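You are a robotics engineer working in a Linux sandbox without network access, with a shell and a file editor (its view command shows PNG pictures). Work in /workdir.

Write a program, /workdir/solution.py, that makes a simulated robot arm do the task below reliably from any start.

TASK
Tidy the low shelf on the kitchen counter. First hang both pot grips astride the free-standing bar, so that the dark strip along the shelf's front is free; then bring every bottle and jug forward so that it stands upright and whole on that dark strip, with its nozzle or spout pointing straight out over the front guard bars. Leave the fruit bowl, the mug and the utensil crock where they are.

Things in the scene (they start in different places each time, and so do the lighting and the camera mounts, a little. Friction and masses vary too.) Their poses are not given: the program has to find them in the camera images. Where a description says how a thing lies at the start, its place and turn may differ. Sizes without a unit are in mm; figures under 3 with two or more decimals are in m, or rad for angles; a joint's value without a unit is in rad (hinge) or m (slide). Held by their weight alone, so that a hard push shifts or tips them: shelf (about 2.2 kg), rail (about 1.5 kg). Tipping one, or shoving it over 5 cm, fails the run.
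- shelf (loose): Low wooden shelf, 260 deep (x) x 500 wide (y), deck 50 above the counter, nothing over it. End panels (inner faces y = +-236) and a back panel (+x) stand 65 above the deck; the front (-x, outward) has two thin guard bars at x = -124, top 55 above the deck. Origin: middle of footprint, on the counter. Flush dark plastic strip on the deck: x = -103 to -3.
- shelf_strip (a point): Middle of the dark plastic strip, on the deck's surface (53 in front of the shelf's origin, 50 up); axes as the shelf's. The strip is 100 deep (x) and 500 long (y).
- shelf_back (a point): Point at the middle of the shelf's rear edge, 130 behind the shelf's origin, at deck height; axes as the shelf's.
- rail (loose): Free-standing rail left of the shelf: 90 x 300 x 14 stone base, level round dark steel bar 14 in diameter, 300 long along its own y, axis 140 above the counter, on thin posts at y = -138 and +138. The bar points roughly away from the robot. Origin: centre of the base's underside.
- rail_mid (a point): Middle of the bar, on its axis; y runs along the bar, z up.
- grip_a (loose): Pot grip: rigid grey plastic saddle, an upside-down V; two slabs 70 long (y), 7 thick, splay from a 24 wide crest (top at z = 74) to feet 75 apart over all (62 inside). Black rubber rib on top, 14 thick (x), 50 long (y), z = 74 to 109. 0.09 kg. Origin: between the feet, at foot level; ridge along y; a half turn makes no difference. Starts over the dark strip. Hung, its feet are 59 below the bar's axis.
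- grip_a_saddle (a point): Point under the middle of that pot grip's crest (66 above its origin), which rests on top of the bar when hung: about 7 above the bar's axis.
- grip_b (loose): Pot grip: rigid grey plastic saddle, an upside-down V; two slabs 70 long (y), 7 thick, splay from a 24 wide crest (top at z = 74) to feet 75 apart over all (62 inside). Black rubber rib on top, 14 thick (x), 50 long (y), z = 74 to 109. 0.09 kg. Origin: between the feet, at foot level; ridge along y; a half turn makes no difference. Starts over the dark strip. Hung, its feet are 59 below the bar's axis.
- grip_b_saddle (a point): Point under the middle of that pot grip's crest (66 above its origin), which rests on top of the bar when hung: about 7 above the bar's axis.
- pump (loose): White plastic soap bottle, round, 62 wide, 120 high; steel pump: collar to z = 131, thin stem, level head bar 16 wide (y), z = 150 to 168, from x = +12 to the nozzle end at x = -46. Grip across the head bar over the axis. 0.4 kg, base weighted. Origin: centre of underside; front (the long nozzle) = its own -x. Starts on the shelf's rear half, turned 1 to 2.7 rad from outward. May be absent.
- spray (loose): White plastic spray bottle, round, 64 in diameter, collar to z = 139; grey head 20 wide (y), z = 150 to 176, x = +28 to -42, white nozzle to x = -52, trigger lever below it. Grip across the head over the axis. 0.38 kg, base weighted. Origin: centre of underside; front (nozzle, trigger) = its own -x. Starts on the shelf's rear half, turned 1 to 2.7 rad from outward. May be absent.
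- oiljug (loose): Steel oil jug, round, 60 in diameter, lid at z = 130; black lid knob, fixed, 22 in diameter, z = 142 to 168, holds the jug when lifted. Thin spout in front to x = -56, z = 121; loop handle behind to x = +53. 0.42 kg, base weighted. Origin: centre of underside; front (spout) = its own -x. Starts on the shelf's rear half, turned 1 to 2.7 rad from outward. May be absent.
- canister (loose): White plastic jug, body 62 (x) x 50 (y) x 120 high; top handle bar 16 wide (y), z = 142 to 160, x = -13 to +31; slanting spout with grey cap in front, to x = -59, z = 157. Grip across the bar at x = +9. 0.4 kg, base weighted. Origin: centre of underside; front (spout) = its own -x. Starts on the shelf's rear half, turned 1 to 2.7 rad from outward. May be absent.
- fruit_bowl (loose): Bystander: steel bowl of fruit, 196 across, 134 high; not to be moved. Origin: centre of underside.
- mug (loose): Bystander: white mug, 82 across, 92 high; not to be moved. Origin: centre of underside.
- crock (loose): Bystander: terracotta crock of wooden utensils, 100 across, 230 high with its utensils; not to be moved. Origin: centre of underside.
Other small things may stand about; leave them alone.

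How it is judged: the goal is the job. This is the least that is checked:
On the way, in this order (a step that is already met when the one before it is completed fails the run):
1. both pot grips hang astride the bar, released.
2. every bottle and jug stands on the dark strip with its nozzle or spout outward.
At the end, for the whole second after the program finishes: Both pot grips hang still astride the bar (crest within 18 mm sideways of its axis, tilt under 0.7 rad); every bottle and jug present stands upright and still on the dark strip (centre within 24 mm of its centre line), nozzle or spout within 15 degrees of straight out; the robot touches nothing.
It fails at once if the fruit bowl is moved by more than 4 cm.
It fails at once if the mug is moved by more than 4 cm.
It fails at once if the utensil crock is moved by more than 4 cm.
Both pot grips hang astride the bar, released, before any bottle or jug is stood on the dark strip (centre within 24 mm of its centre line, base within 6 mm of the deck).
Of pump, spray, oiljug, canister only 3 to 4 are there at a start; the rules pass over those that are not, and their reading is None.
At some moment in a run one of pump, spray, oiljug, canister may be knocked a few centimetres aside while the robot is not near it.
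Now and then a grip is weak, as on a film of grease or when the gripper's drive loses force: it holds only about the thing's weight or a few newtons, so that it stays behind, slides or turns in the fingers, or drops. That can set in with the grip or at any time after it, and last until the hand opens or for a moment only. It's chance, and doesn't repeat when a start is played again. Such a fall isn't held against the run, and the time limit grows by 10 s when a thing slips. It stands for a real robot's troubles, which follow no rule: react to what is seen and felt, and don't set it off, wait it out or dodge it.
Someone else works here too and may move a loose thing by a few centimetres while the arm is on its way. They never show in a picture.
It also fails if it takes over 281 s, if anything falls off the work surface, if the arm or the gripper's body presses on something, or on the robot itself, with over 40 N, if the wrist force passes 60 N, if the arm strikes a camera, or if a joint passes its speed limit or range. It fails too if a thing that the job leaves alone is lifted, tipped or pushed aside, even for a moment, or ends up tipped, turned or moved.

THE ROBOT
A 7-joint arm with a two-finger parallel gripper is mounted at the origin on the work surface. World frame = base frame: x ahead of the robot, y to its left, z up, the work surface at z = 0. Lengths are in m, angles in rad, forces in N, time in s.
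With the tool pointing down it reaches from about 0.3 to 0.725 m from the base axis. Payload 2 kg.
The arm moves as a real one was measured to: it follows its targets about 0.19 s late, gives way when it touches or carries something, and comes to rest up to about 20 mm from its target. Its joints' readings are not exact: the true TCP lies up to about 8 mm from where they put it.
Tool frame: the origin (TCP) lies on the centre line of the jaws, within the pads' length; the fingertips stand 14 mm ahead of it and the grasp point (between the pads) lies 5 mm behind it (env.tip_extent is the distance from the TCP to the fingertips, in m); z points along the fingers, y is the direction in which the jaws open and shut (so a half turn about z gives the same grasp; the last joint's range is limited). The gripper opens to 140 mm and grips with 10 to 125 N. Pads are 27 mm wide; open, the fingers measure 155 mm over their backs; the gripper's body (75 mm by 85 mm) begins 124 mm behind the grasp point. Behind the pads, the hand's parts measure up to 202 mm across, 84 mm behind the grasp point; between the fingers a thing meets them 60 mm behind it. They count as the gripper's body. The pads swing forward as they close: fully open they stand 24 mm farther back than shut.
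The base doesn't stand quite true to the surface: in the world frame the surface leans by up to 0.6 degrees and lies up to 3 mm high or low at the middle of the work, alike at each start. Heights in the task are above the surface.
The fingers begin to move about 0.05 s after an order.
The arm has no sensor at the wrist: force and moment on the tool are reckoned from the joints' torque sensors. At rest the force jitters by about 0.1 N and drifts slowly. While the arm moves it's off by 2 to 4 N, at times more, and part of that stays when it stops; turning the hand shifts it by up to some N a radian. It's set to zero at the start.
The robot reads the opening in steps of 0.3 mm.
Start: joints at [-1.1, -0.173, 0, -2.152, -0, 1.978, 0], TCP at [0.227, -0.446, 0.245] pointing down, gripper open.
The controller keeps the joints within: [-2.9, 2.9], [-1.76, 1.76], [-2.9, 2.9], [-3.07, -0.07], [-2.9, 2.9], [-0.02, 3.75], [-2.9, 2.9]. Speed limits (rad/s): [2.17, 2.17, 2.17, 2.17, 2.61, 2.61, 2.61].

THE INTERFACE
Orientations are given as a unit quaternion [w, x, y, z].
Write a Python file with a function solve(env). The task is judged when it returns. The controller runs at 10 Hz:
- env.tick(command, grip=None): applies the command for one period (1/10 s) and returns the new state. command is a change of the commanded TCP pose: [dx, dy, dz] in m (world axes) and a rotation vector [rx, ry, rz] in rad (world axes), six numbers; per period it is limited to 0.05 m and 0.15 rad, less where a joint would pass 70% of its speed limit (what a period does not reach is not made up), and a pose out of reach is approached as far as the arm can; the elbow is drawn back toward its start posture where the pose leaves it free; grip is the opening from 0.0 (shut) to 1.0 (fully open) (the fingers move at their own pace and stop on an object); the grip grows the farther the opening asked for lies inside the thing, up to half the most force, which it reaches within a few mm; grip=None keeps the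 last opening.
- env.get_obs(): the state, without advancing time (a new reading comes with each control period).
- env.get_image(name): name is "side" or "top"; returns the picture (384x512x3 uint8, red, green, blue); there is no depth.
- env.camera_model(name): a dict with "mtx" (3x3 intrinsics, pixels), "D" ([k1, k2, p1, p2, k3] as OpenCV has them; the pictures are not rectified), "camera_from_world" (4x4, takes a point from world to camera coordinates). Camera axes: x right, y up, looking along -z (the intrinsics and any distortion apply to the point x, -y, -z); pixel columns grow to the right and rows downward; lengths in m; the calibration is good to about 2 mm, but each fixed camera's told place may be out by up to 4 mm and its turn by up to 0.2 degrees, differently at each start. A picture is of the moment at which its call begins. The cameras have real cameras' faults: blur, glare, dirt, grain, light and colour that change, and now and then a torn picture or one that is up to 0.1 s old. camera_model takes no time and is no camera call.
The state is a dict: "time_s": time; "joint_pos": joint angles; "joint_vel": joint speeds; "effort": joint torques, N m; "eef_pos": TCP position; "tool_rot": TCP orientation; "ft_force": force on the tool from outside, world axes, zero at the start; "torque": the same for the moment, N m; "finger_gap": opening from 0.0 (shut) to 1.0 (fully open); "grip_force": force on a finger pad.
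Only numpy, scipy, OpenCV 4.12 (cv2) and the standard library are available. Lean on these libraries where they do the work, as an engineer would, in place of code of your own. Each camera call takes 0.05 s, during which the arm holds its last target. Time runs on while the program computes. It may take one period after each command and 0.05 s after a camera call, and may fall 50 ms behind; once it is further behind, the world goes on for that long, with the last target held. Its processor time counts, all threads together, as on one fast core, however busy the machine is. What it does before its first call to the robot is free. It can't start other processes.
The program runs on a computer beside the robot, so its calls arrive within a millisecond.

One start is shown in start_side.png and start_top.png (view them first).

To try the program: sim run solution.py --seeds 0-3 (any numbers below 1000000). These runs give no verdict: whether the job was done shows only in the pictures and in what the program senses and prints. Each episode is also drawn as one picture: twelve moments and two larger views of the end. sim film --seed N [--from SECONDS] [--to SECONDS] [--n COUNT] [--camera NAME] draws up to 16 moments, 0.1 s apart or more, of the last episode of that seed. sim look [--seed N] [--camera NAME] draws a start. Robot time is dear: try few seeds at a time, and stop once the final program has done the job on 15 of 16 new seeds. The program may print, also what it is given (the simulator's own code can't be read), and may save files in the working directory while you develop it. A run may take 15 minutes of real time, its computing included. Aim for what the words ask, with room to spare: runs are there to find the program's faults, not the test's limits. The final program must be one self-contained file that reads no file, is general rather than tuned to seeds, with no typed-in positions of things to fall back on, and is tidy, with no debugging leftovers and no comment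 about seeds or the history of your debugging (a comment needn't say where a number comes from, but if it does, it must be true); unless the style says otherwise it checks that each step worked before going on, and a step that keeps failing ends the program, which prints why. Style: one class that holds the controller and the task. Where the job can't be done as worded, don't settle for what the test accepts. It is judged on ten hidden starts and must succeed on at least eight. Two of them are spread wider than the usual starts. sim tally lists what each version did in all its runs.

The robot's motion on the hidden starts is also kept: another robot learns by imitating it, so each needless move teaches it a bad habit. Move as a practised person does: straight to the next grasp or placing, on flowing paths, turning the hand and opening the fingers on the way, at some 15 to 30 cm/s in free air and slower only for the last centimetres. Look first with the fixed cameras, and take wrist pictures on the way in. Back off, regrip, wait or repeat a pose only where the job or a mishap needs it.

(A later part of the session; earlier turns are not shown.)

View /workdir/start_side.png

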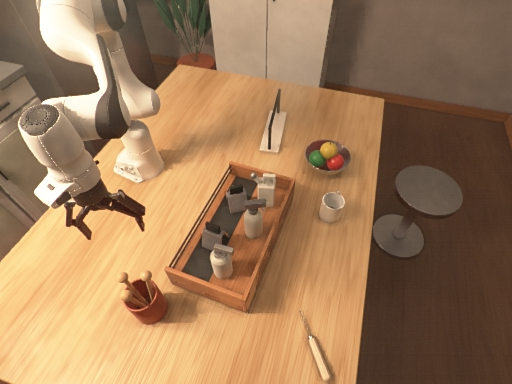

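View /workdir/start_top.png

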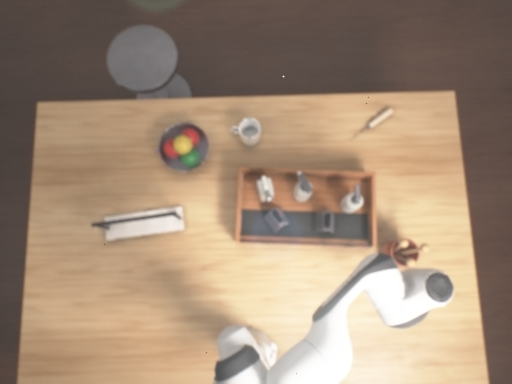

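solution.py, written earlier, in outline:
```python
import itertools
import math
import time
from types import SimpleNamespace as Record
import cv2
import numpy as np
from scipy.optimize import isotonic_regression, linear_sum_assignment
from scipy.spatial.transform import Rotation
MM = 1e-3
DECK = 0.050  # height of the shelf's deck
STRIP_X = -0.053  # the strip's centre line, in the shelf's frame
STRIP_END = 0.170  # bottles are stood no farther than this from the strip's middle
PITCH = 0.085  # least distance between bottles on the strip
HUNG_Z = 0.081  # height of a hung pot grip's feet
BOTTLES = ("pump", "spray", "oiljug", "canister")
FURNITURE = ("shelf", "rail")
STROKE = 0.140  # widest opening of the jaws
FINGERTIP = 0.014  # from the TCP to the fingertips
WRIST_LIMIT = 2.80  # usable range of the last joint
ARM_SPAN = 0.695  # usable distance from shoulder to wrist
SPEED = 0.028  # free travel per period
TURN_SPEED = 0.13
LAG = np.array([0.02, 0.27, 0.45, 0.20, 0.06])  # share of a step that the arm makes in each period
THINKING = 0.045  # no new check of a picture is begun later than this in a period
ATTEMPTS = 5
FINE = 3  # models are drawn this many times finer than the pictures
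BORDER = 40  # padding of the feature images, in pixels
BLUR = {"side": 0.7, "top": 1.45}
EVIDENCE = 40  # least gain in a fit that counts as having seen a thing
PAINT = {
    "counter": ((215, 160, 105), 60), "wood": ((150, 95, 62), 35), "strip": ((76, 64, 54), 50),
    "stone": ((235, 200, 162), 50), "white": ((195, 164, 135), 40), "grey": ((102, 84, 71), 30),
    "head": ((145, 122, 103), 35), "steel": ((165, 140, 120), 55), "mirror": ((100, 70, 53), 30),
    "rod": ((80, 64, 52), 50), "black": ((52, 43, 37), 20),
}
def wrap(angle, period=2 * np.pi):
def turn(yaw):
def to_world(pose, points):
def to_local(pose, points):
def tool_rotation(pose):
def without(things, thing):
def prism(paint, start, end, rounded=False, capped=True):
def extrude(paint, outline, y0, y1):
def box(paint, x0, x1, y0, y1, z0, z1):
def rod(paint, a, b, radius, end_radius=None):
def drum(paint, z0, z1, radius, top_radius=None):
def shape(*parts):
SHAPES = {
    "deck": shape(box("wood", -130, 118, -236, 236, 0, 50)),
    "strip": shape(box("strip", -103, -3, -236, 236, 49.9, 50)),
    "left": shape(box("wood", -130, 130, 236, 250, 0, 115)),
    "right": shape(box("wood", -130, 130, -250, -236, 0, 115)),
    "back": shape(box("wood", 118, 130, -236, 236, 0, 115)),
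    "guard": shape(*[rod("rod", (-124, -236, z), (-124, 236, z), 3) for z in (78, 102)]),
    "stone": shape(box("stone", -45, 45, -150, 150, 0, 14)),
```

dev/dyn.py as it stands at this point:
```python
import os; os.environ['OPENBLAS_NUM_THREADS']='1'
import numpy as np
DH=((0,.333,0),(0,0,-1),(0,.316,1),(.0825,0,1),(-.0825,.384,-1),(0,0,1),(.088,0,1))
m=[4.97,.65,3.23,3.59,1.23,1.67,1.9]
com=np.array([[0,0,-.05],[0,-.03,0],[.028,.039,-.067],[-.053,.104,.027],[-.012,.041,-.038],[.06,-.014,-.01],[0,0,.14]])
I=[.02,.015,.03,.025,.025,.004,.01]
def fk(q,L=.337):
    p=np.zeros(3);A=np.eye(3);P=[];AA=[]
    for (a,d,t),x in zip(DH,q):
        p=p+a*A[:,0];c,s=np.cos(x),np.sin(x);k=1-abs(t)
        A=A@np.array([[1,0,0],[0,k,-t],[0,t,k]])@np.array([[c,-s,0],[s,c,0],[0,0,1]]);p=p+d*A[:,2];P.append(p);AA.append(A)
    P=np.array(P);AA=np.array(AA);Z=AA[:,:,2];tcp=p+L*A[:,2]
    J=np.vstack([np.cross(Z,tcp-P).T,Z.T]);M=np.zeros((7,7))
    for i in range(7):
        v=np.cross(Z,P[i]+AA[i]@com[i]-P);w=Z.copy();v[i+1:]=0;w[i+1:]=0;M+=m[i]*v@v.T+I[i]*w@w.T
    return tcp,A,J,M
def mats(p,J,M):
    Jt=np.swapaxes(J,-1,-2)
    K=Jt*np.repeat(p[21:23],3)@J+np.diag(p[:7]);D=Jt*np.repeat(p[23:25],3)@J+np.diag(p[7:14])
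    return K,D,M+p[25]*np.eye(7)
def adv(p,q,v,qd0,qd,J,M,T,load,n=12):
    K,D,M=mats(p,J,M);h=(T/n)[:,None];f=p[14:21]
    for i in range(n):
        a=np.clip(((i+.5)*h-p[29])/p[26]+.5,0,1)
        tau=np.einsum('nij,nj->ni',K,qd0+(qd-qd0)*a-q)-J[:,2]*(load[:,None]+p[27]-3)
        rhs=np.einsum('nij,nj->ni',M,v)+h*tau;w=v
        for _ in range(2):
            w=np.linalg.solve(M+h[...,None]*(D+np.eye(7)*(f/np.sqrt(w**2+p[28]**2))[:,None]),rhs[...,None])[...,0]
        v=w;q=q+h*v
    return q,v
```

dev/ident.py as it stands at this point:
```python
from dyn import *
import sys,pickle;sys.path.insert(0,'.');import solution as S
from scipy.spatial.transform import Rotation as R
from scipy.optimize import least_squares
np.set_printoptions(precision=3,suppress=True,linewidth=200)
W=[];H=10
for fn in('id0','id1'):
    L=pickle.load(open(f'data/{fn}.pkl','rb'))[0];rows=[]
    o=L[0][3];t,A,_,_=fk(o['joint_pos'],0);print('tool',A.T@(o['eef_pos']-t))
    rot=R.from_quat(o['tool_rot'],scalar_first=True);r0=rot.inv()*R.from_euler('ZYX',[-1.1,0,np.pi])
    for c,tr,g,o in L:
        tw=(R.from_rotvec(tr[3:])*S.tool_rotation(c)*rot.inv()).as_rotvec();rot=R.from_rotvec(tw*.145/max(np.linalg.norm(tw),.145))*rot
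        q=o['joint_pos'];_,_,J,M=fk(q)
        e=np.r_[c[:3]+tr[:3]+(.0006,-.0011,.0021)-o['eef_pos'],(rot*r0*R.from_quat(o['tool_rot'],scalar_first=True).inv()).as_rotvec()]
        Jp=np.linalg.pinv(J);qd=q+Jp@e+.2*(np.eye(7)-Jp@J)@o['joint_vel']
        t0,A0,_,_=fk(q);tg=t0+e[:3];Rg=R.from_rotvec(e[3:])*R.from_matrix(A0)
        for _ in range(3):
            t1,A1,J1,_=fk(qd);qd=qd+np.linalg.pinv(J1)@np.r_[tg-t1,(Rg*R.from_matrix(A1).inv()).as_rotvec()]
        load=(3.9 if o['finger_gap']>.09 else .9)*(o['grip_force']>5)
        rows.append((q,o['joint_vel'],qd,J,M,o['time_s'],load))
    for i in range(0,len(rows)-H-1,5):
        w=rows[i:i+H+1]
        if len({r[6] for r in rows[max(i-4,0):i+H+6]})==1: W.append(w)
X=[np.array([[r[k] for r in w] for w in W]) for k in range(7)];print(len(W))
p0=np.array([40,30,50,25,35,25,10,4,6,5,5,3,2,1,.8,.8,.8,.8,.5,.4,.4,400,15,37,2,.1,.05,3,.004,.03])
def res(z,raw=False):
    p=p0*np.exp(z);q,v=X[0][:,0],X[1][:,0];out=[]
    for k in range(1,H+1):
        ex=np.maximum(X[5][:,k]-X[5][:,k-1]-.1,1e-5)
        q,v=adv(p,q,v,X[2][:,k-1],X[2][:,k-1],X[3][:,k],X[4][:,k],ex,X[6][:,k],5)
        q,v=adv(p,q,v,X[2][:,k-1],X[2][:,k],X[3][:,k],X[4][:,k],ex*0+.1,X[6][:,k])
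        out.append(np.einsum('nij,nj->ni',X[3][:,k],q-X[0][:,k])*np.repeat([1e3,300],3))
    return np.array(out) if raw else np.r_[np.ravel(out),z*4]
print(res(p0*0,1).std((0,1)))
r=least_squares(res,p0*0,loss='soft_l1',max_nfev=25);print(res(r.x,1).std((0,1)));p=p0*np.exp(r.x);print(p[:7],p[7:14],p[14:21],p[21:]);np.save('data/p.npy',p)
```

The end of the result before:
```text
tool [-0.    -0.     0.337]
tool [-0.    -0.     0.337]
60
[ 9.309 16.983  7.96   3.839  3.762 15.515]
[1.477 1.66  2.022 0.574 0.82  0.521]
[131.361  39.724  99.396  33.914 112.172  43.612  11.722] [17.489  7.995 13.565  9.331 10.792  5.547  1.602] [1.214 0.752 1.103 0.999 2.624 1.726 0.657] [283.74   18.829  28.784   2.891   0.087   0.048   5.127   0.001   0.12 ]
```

```bash
cd /workdir; python3 - <<'E'
s=open('dev/dyn.py').read()
s=s.replace("def adv(p,q,v,qd0,qd,J,M,T,load,n=12):","def adv(p,q,v,qds,ts,J,M,T,load,n=12):")
s=s.replace("a=np.clip(((i+.5)*h-p[29])/p[26]+.5,0,1)","a=np.clip(((i+.5)*h-ts[:,1:]-p[29])/p[26]+.5,0,1);qd=qds[:,0]+(np.diff(qds,axis=1)*a[...,None]).sum(1)")
s=s.replace("qd0+(qd-qd0)*a-q","qd-q")
open('dev/dyn.py','w').write(s)
s=open('dev/ident.py').read()
a=s.index("        ex=np.max");b=s.index("        out.append")
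s=s[:a]+"        q,v=adv(p,q,v,X[2][:,k-3:k+1],X[5][:,k-3:k+1]-.1-X[5][:,k-1:k],X[3][:,k],X[4][:,k],X[5][:,k]-X[5][:,k-1],X[6][:,k],16)\n"+s[b:]
s=s.replace("X[0][:,0],X[1][:,0]","X[0][:,2],X[1][:,2]").replace("range(1,H+1)","range(3,H+1)").replace("H=10","H=11").replace("-H-1,5)","-H-1,2)").replace("i+H+6","i+H+4").replace(".05,3,.004,.03]",".08,4,.002,.1]").replace("[40,30,50,25,35,25,10,4,6,5,5,3,2,1,","[100,100,100,60,60,40,12,10,10,10,8,6,4,1.3,")
open('dev/ident.py','w').write(s)
E
python3 dev/ident.py
```

```text
tool [-0.    -0.     0.337]
tool [-0.    -0.     0.337]
157
[7.254 6.801 4.212 2.959 3.092 4.745]
[1.537 1.578 1.887 0.573 0.886 0.453]
[165.968  39.698 126.832  32.114 111.686  45.351   9.304] [21.163  7.528 15.735  8.716 10.131  5.416  1.191] [1.252 0.732 1.131 0.969 2.589 1.637 0.551] [304.492  16.431  29.678   2.38    0.052   0.067   5.376   0.001   0.109]
```

```bash
cd /workdir; cat > dev/ctl.py <<'E'
from dyn import *
import sys,pickle,itertools;sys.path.insert(0,'.');import solution as S
from scipy.spatial.transform import Rotation as R
from multiprocessing import Pool
np.set_printoptions(precision=1,suppress=True,linewidth=200)
p=np.load('data/p.npy');Ls=[pickle.load(open(f'data/{f}.pkl','rb'))[0] for f in('id0','id1')]
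Kq=np.array([160,40,125,32,110,45,9.]);F=np.array([1.2,.7,1.1,1,2.6,1.6,.55])
def run(a):
    ki,kp,ff,dl,kr=a;E=[];EE=[];U=[]
    for L in Ls:
        q=L[0][3]['joint_pos'].copy();v=q*0;qd=q.copy();qs=[qd]*4;ts=[-1]*4;t=0;hist=[L[0][0]]*8;ht=list(np.arange(-8,0)*.1);I=np.zeros(6);d=np.zeros(7);still=0;ld=0
        for i,(c,tr,g,o) in enumerate(L[1:-1],1):
            dc=c-hist[-1];still=still+1 if np.abs(dc).max()<1e-6 else 0
            if still>6: continue
            x,A,J,M=fk(q);H=np.array(hist)
            due=H[0]+np.interp(t-np.array(ht[1:]),np.arange(6)*.1,[0,.02,.29,.74,.94,1])@np.diff(H,axis=0)
            e=np.r_[due[:3]-x,(S.tool_rotation(due)*R.from_matrix(A).inv()).as_rotvec()];E.append(e)
            if still in(2,3,4,5) and L[i][2]==L[i-still-1][2] or still==3: EE.append(e)
            I+=np.repeat([ki,kr],3)*e
            load=(3.9 if o['finger_gap']>.09 else .9)*(o['grip_force']>5);ld+=.5*(load-ld)
            dq=np.linalg.pinv(J)@np.r_[dc[:3],0,0,dc[3]]; d=np.clip(d+np.clip(dq/dl,-.8,.8),-1,1)
            f=J@np.linalg.solve(J.T*np.repeat([300,16],3)@J+np.diag(Kq),ff*F*d+J[2]*(2.4+ld)*(ff>0))
            u=I+kp*e+f;U.append(u);tg=c[:3]+u[:3];Rg=R.from_rotvec(u[3:])*S.tool_rotation(c)
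            qd=qd+.06*(np.eye(7)-np.linalg.pinv(J)@J)@(np.array([0,0,-qd[2],0,0,0,0]))
            for _ in range(3):
                t1,A1,J1,_=fk(qd);qd=qd+np.linalg.pinv(J1)@np.r_[tg-t1,(Rg*R.from_matrix(A1).inv()).as_rotvec()]
            T=min(o['time_s']-L[i-1][3]['time_s'],.2);qs=qs[1:]+[qd];ts=ts[1:]+[t+T-.1];hist=hist[1:]+[c];ht=ht[1:]+[t+T-.1]
            q,v=(z[0] for z in adv(p,q[None],v[None],np.array(qs)[None],np.array(ts)[None]-t,J[None],M[None],np.array([T]),np.array([ld]),16));t+=T
    EE=np.array(EE)*1e3
    return a,np.sqrt(np.mean(EE**2,0)),np.linalg.norm(EE[:,:3],axis=1).max().round(1),np.std(E,0)[:3]*1e3,np.std(np.diff(U,2,axis=0),0)[:3]*1e3
if __name__=='__main__':
  for r in Pool(4).map(run,[(.28,0,0,.01,.2)]+[(ki,kp,0,.01,.08) for ki in(.08,.16) for kp in(0,.4,.8)]+list(itertools.product((.06,.14),(0,.35,.7),(.6,.9),(.003,.01),(.06,)))): print(*r)
E
time python3 dev/ctl.py
```

```text
(0.28, 0, 0, 0.01, 0.2) [ 3.6  1.7  2.7  4.6 10.5  3.7] 9.0 [3.8 2.2 4.1] [0.5 0.3 0.8]
(0.08, 0, 0, 0.01, 0.08) [ 3.2  1.9  2.4  8.1 12.1 10.4] 7.2 [4.1 2.2 4.2] [0.2 0.1 0.5]
(0.08, 0.4, 0, 0.01, 0.08) [2.5 1.4 2.1 5.9 8.4 8.3] 5.9 [3.1 1.8 3.7] [0.5 0.5 0.8]
(0.08, 0.8, 0, 0.01, 0.08) [1.9 1.1 1.8 4.4 6.8 6. ] 4.9 [2.7 1.8 3.9] [1.2 1.1 2. ]
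(0.16, 0, 0, 0.01, 0.08) [ 3.2  1.4  2.3  8.3 11.7 10.3] 10.6 [4.  2.1 4.2] [0.3 0.2 0.5]
(0.16, 0.4, 0, 0.01, 0.08) [2.5 1.2 1.9 5.5 8.4 8.1] 7.1 [3.1 1.8 3.7] [0.6 0.6 1. ]
(0.16, 0.8, 0, 0.01, 0.08) [2.  1.1 2.1 4.4 6.8 5.8] 8.2 [2.8 1.9 4.2] [1.3 1.3 2.3]
(0.06, 0, 0.6, 0.003, 0.06) [2.1 1.6 1.5 4.3 7.2 6.2] 5.5 [3.2 2.5 2.7] [0.7 0.5 1.2]
(0.06, 0, 0.6, 0.01, 0.06) [2.3 1.7 1.8 6.  8.  5.7] 5.6 [3.2 2.6 2.9] [0.7 0.4 1. ]
(0.06, 0, 0.9, 0.003, 0.06) [1.7 2.4 2.  6.  5.2 3.3] 6.2 [2.7 3.4 3.2] [1.1 0.7 1.5]
(0.06, 0, 0.9, 0.01, 0.06) [2.  2.4 2.2 8.3 7.  3.5] 6.4 [2.8 3.5 3.4] [1.  0.6 1.2]
(0.06, 0.35, 0.6, 0.003, 0.06) [1.4 1.4 1.  3.7 5.2 4.3] 3.4 [2.5 2.1 2.5] [0.8 0.6 1.3]
(0.06, 0.35, 0.6, 0.01, 0.06) [1.7 1.5 1.3 4.8 5.6 3.9] 4.0 [2.5 2.2 2.7] [0.8 0.6 1.1]
(0.06, 0.35, 0.9, 0.003, 0.06) [1.3 1.9 1.2 4.8 4.2 2.4] 4.4 [2.1 2.8 2.7] [1.2 0.9 1.6]
(0.06, 0.35, 0.9, 0.01, 0.06) [1.6 2.1 1.4 6.  5.  2.3] 5.1 [2.2 2.8 2.9] [1.1 0.8 1.3]
(0.06, 0.7, 0.6, 0.003, 0.06) [1.2 1.3 1.2 3.9 4.5 2.7] 4.5 [2.1 2.  2.7] [1.1 1.1 1.7]
(0.06, 0.7, 0.6, 0.01, 0.06) [1.3 1.4 1.3 4.7 4.5 2.4] 4.7 [2.1 2.  2.8] [1.1 1.  1.6]
(0.06, 0.7, 0.9, 0.003, 0.06) [1.1 1.8 1.1 5.  3.9 2.8] 4.8 [1.9 2.5 2.7] [1.4 1.3 1.9]
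(0.06, 0.7, 0.9, 0.01, 0.06) [1.4 2.  1.2 5.9 4.3 2.8] 5.1 [2.  2.5 2.9] [1.3 1.2 1.7]
(0.14, 0, 0.6, 0.003, 0.06) [2.2 1.3 1.4 4.5 7.1 6.2] 4.7 [3.1 2.2 2.9] [0.7 0.5 1.2]
(0.14, 0, 0.6, 0.01, 0.06) [2.4 1.4 1.6 6.1 8.1 5.6] 5.2 [3.1 2.3 3.1] [0.7 0.5 1. ]
(0.14, 0, 0.9, 0.003, 0.06) [1.8 1.4 2.3 6.  5.2 3.2] 5.3 [2.6 2.8 3.5] [1.1 0.7 1.5]
(0.14, 0, 0.9, 0.01, 0.06) [2.1 1.6 2.2 8.2 7.2 3.6] 5.2 [2.7 2.8 3.7] [1.  0.6 1.2]
(0.14, 0.35, 0.6, 0.003, 0.06) [1.6 1.1 1.  3.8 5.2 4.3] 3.7 [2.4 1.9 2.7] [0.8 0.7 1.3]
(0.14, 0.35, 0.6, 0.01, 0.06) [1.9 1.2 1.  4.9 5.7 3.8] 4.1 [2.5 2.  2.9] [0.8 0.7 1.2]
(0.14, 0.35, 0.9, 0.003, 0.06) [1.4 1.2 1.4 4.9 4.2 2.4] 4.0 [2.1 2.4 2.9] [1.2 0.9 1.6]
(0.14, 0.35, 0.9, 0.01, 0.06) [1.8 1.4 1.4 6.  5.2 2.4] 4.2 [2.2 2.4 3.1] [1.1 0.8 1.4]
(0.14, 0.7, 0.6, 0.003, 0.06) [1.3 1.1 1.5 4.  4.6 2.7] 6.2 [2.2 1.9 2.9] [1.2 1.2 1.8]
(0.14, 0.7, 0.6, 0.01, 0.06) [1.5 1.2 1.5 4.9 4.6 2.4] 6.4 [2.2 1.9 3.1] [1.1 1.1 1.8]
(0.14, 0.7, 0.9, 0.003, 0.06) [1.2 1.4 1.5 5.1 4.  3. ] 5.5 [1.9 2.2 2.9] [1.5 1.4 2. ]
(0.14, 0.7, 0.9, 0.01, 0.06) [1.4 1.5 1.4 5.9 4.4 3.1] 5.7 [2.  2.3 3.1] [1.4 1.3 1.8]

real	0m15.537s
user	0m58.318s
sys	0m0.152s
```

```bash
cd /workdir; cat > dev/pads.py <<'E'
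import sys,pickle,numpy as np,cv2,math,time
sys.path.insert(0,'.'); import solution as S, util as U
from scipy.spatial.transform import Rotation as R
np.set_printoptions(precision=1,suppress=True,linewidth=200)
out=[]
for sd in sys.argv[1:]:
  L,IM,cams,_,fin=pickle.load(open(f'data/r{sd}.pkl','rb'))
  c=cams[0]; v0=S.make_view(c,[x[2] for x in IM[:5]]); S.calibrate_colours(v0,S.Record(pose=fin[0][1]))
  for n,st,im,th in IM:
    if n=='side' and th and st['finger_gap']>.25:
        v=S.make_view(c,[im]);caps=S.arm_outline(st)
        for i in(7,9): caps[i]=(caps[i][1],caps[i][1],.012)
        S.hide_arm(v,caps);S.match_colours(v)
        h=st['finger_gap']*70; tip=14-100*(1-math.sqrt(1-(h/100-.05)**2))
        parts=[S.box('black',-13.5,13.5,s*h,s*(h+7.5),tip-65,tip) for s in(-1,1)]
        for p in parts:p.corners=R.from_quat(st['tool_rot'],scalar_first=True).apply(p.corners)
        S.SHAPES['pads']=S.shape(*parts)
        T=[S.Record(kind=k,pose=p) for k,p in th]
        f=S.fit([v],'pads',np.r_[st['eef_pos'],0],T,8)
        i=[l[3]['time_s'] for l in L].index(st['time_s'])
        print(sd,'%.1f'%st['time_s'],(f.pose-np.r_[st['eef_pos'],0])*1e3,round(f.gain),'v',(st['eef_pos']-L[i-1][3]['eef_pos'])*1e3,st['eef_pos']*1e3)
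        u,w=S.project(c,st['eef_pos']).astype(int); v.image[...,2]+=50*(1-v.clear)
        out.append(U.overlay(S,v,[f],(u-22,w-30,u+22,w+18),6))
U.sheet(out[:28],7,'pics/a.png')
E
python3 dev/pads.py 0 1
```

View /workdir/pics/a.png

```text
0 6.1 [ 3.  -0.9  0.  62.7] -116 v [28.1 23.  15.2] [ 277.  -409.1  280.8]
0 7.1 [-0.6  6.9  0.   8.7] 175 v [ 17.4  18.1 -22.4] [ 403.6 -276.9  255.2]
0 14.4 [-3.1  3.5  0.   6.4] 170 v [ -6.1 -36.8  -2.4] [424.4 171.2 243.4]
0 15.5 [ -1.7   4.6   0.  -55.2] 137 v [ -5.  -40.4  -4.7] [422.4 -69.5 240.2]
0 20.7 [-3.4  1.9  0.  69.9] 237 v [  9.9 -35.2  27.9] [481.  247.  248.4]
0 21.5 [ -2.2   3.2   0.  -84.2] 148 v [  9.5 -39.5  -3.6] [517.9 102.6 264.4]
0 26.6 [ -1.4   3.2   0.  -45.6] 163 v [ 15.8 -28.2  -0.9] [490.5 -53.3 275.3]
0 31.2 [-2.5  6.2  0.  87.5] 140 v [ 2.5 37.4 -0.9] [438.8 -20.8 272.2]
0 36.4 [-3.4  5.8  0.   5.5] 329 v [  3.  -26.5  17.1] [466.2 -24.7 291.3]
0 37.5 [-2.   6.8  0.  25.4] 298 v [  7.5 -45.4  -2. ] [ 502.5 -267.   288.7]
0 43.7 [ -1.1   2.9   0.  -14.8] 131 v [24.  27.5  3. ] [ 468.9 -260.9  276. ]
0 49.3 [-1.1  6.8  0.  -9.7] 485 v [-1.7  1.  10.1] [ 431.6 -220.8  320.2]
0 49.3 [-2.8  8.2  0.   3.2] 496 v [-1.7  1.  10.1] [ 431.6 -220.8  320.2]
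0 49.3 [-3.7  9.8  0.  -2. ] 494 v [-1.7  1.  10.1] [ 431.6 -220.8  320.2]
1 5.0 [ -3.3   9.9   0.  105.2] 228 v [17.7 30.3 -3.1] [ 378.7 -238.8  284.3]
1 6.1 [-3.2  5.7  0.  79.5] 85 v [ 19.1  18.2 -23.1] [523.5 -65.4 251.1]
1 12.5 [ -3.8  -1.6   0.  140.7] 143 v [ 20.3 -31.7  22.4] [407.3 278.  238.3]
1 13.3 [ -1.3   2.2   0.  -18.8] 139 v [ 18.7 -37.1  -6. ] [488.4 118.9 238.3]
1 19.4 [ -5.6   6.8   0.  131.3] 216 v [ 29.3 -10.4  31.2] [419.5 221.3 253.7]
1 19.9 [ -5.9   6.2   0.  162.7] 228 v [ 31.4 -10.7  -6.1] [514.1 188.7 263.7]
1 25.1 [ -4.6   6.9   0.  -96.4] 198 v [ 11.2 -15.2  22.2] [536.4 113.3 265.9]
1 25.7 [-5.8  4.8  0.  59.6] 182 v [ 17.7 -13.4  -3.7] [592.1  65.1 262.4]
1 30.8 [  0.8   2.2   0.  -41.8] 24 v [ 22.7 -19.1   3.6] [563.1 -15.9 280.2]
1 35.2 [ -3.4   6.9   0.  -25.5] 77 v [ 18.  -20.1  -5.7] [ 580.  -142.6  272.9]
1 41.3 [-4.6  7.4  0.  29.6] 71 v [-0.1  0.4 15.1] [ 558.3 -198.7  310.9]
1 41.3 [-6.  11.3  0.  29.2] 52 v [-0.1  0.4 15.1] [ 558.3 -198.7  310.9]
1 41.3 [-7.  14.5  0.  29. ] 43 v [-0.1  0.4 15.1] [ 558.3 -198.7  310.9]
1 42.7 [  0.9   0.8   0.  -16. ] -17 v [-11.7  42.9   2.7] [544.4 -78.8 319.5]
1 43.7 [-2.9  5.3  0.  24.2] 173 v [ -6.8  35.3 -12.9] [485.1 142.4 301.5]
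1 48.4 [-3.9  4.8  0.  82.6] 408 v [-0.9 -0.2 10.8] [510.8 133.7 320.8]
1 48.4 [-5.   6.9  0.  90.2] 358 v [-0.9 -0.2 10.8] [510.8 133.7 320.8]
1 48.4 [-5.6  8.9  0.  92.4] 343 v [-0.9 -0.2 10.8] [510.8 133.7 320.8]
```

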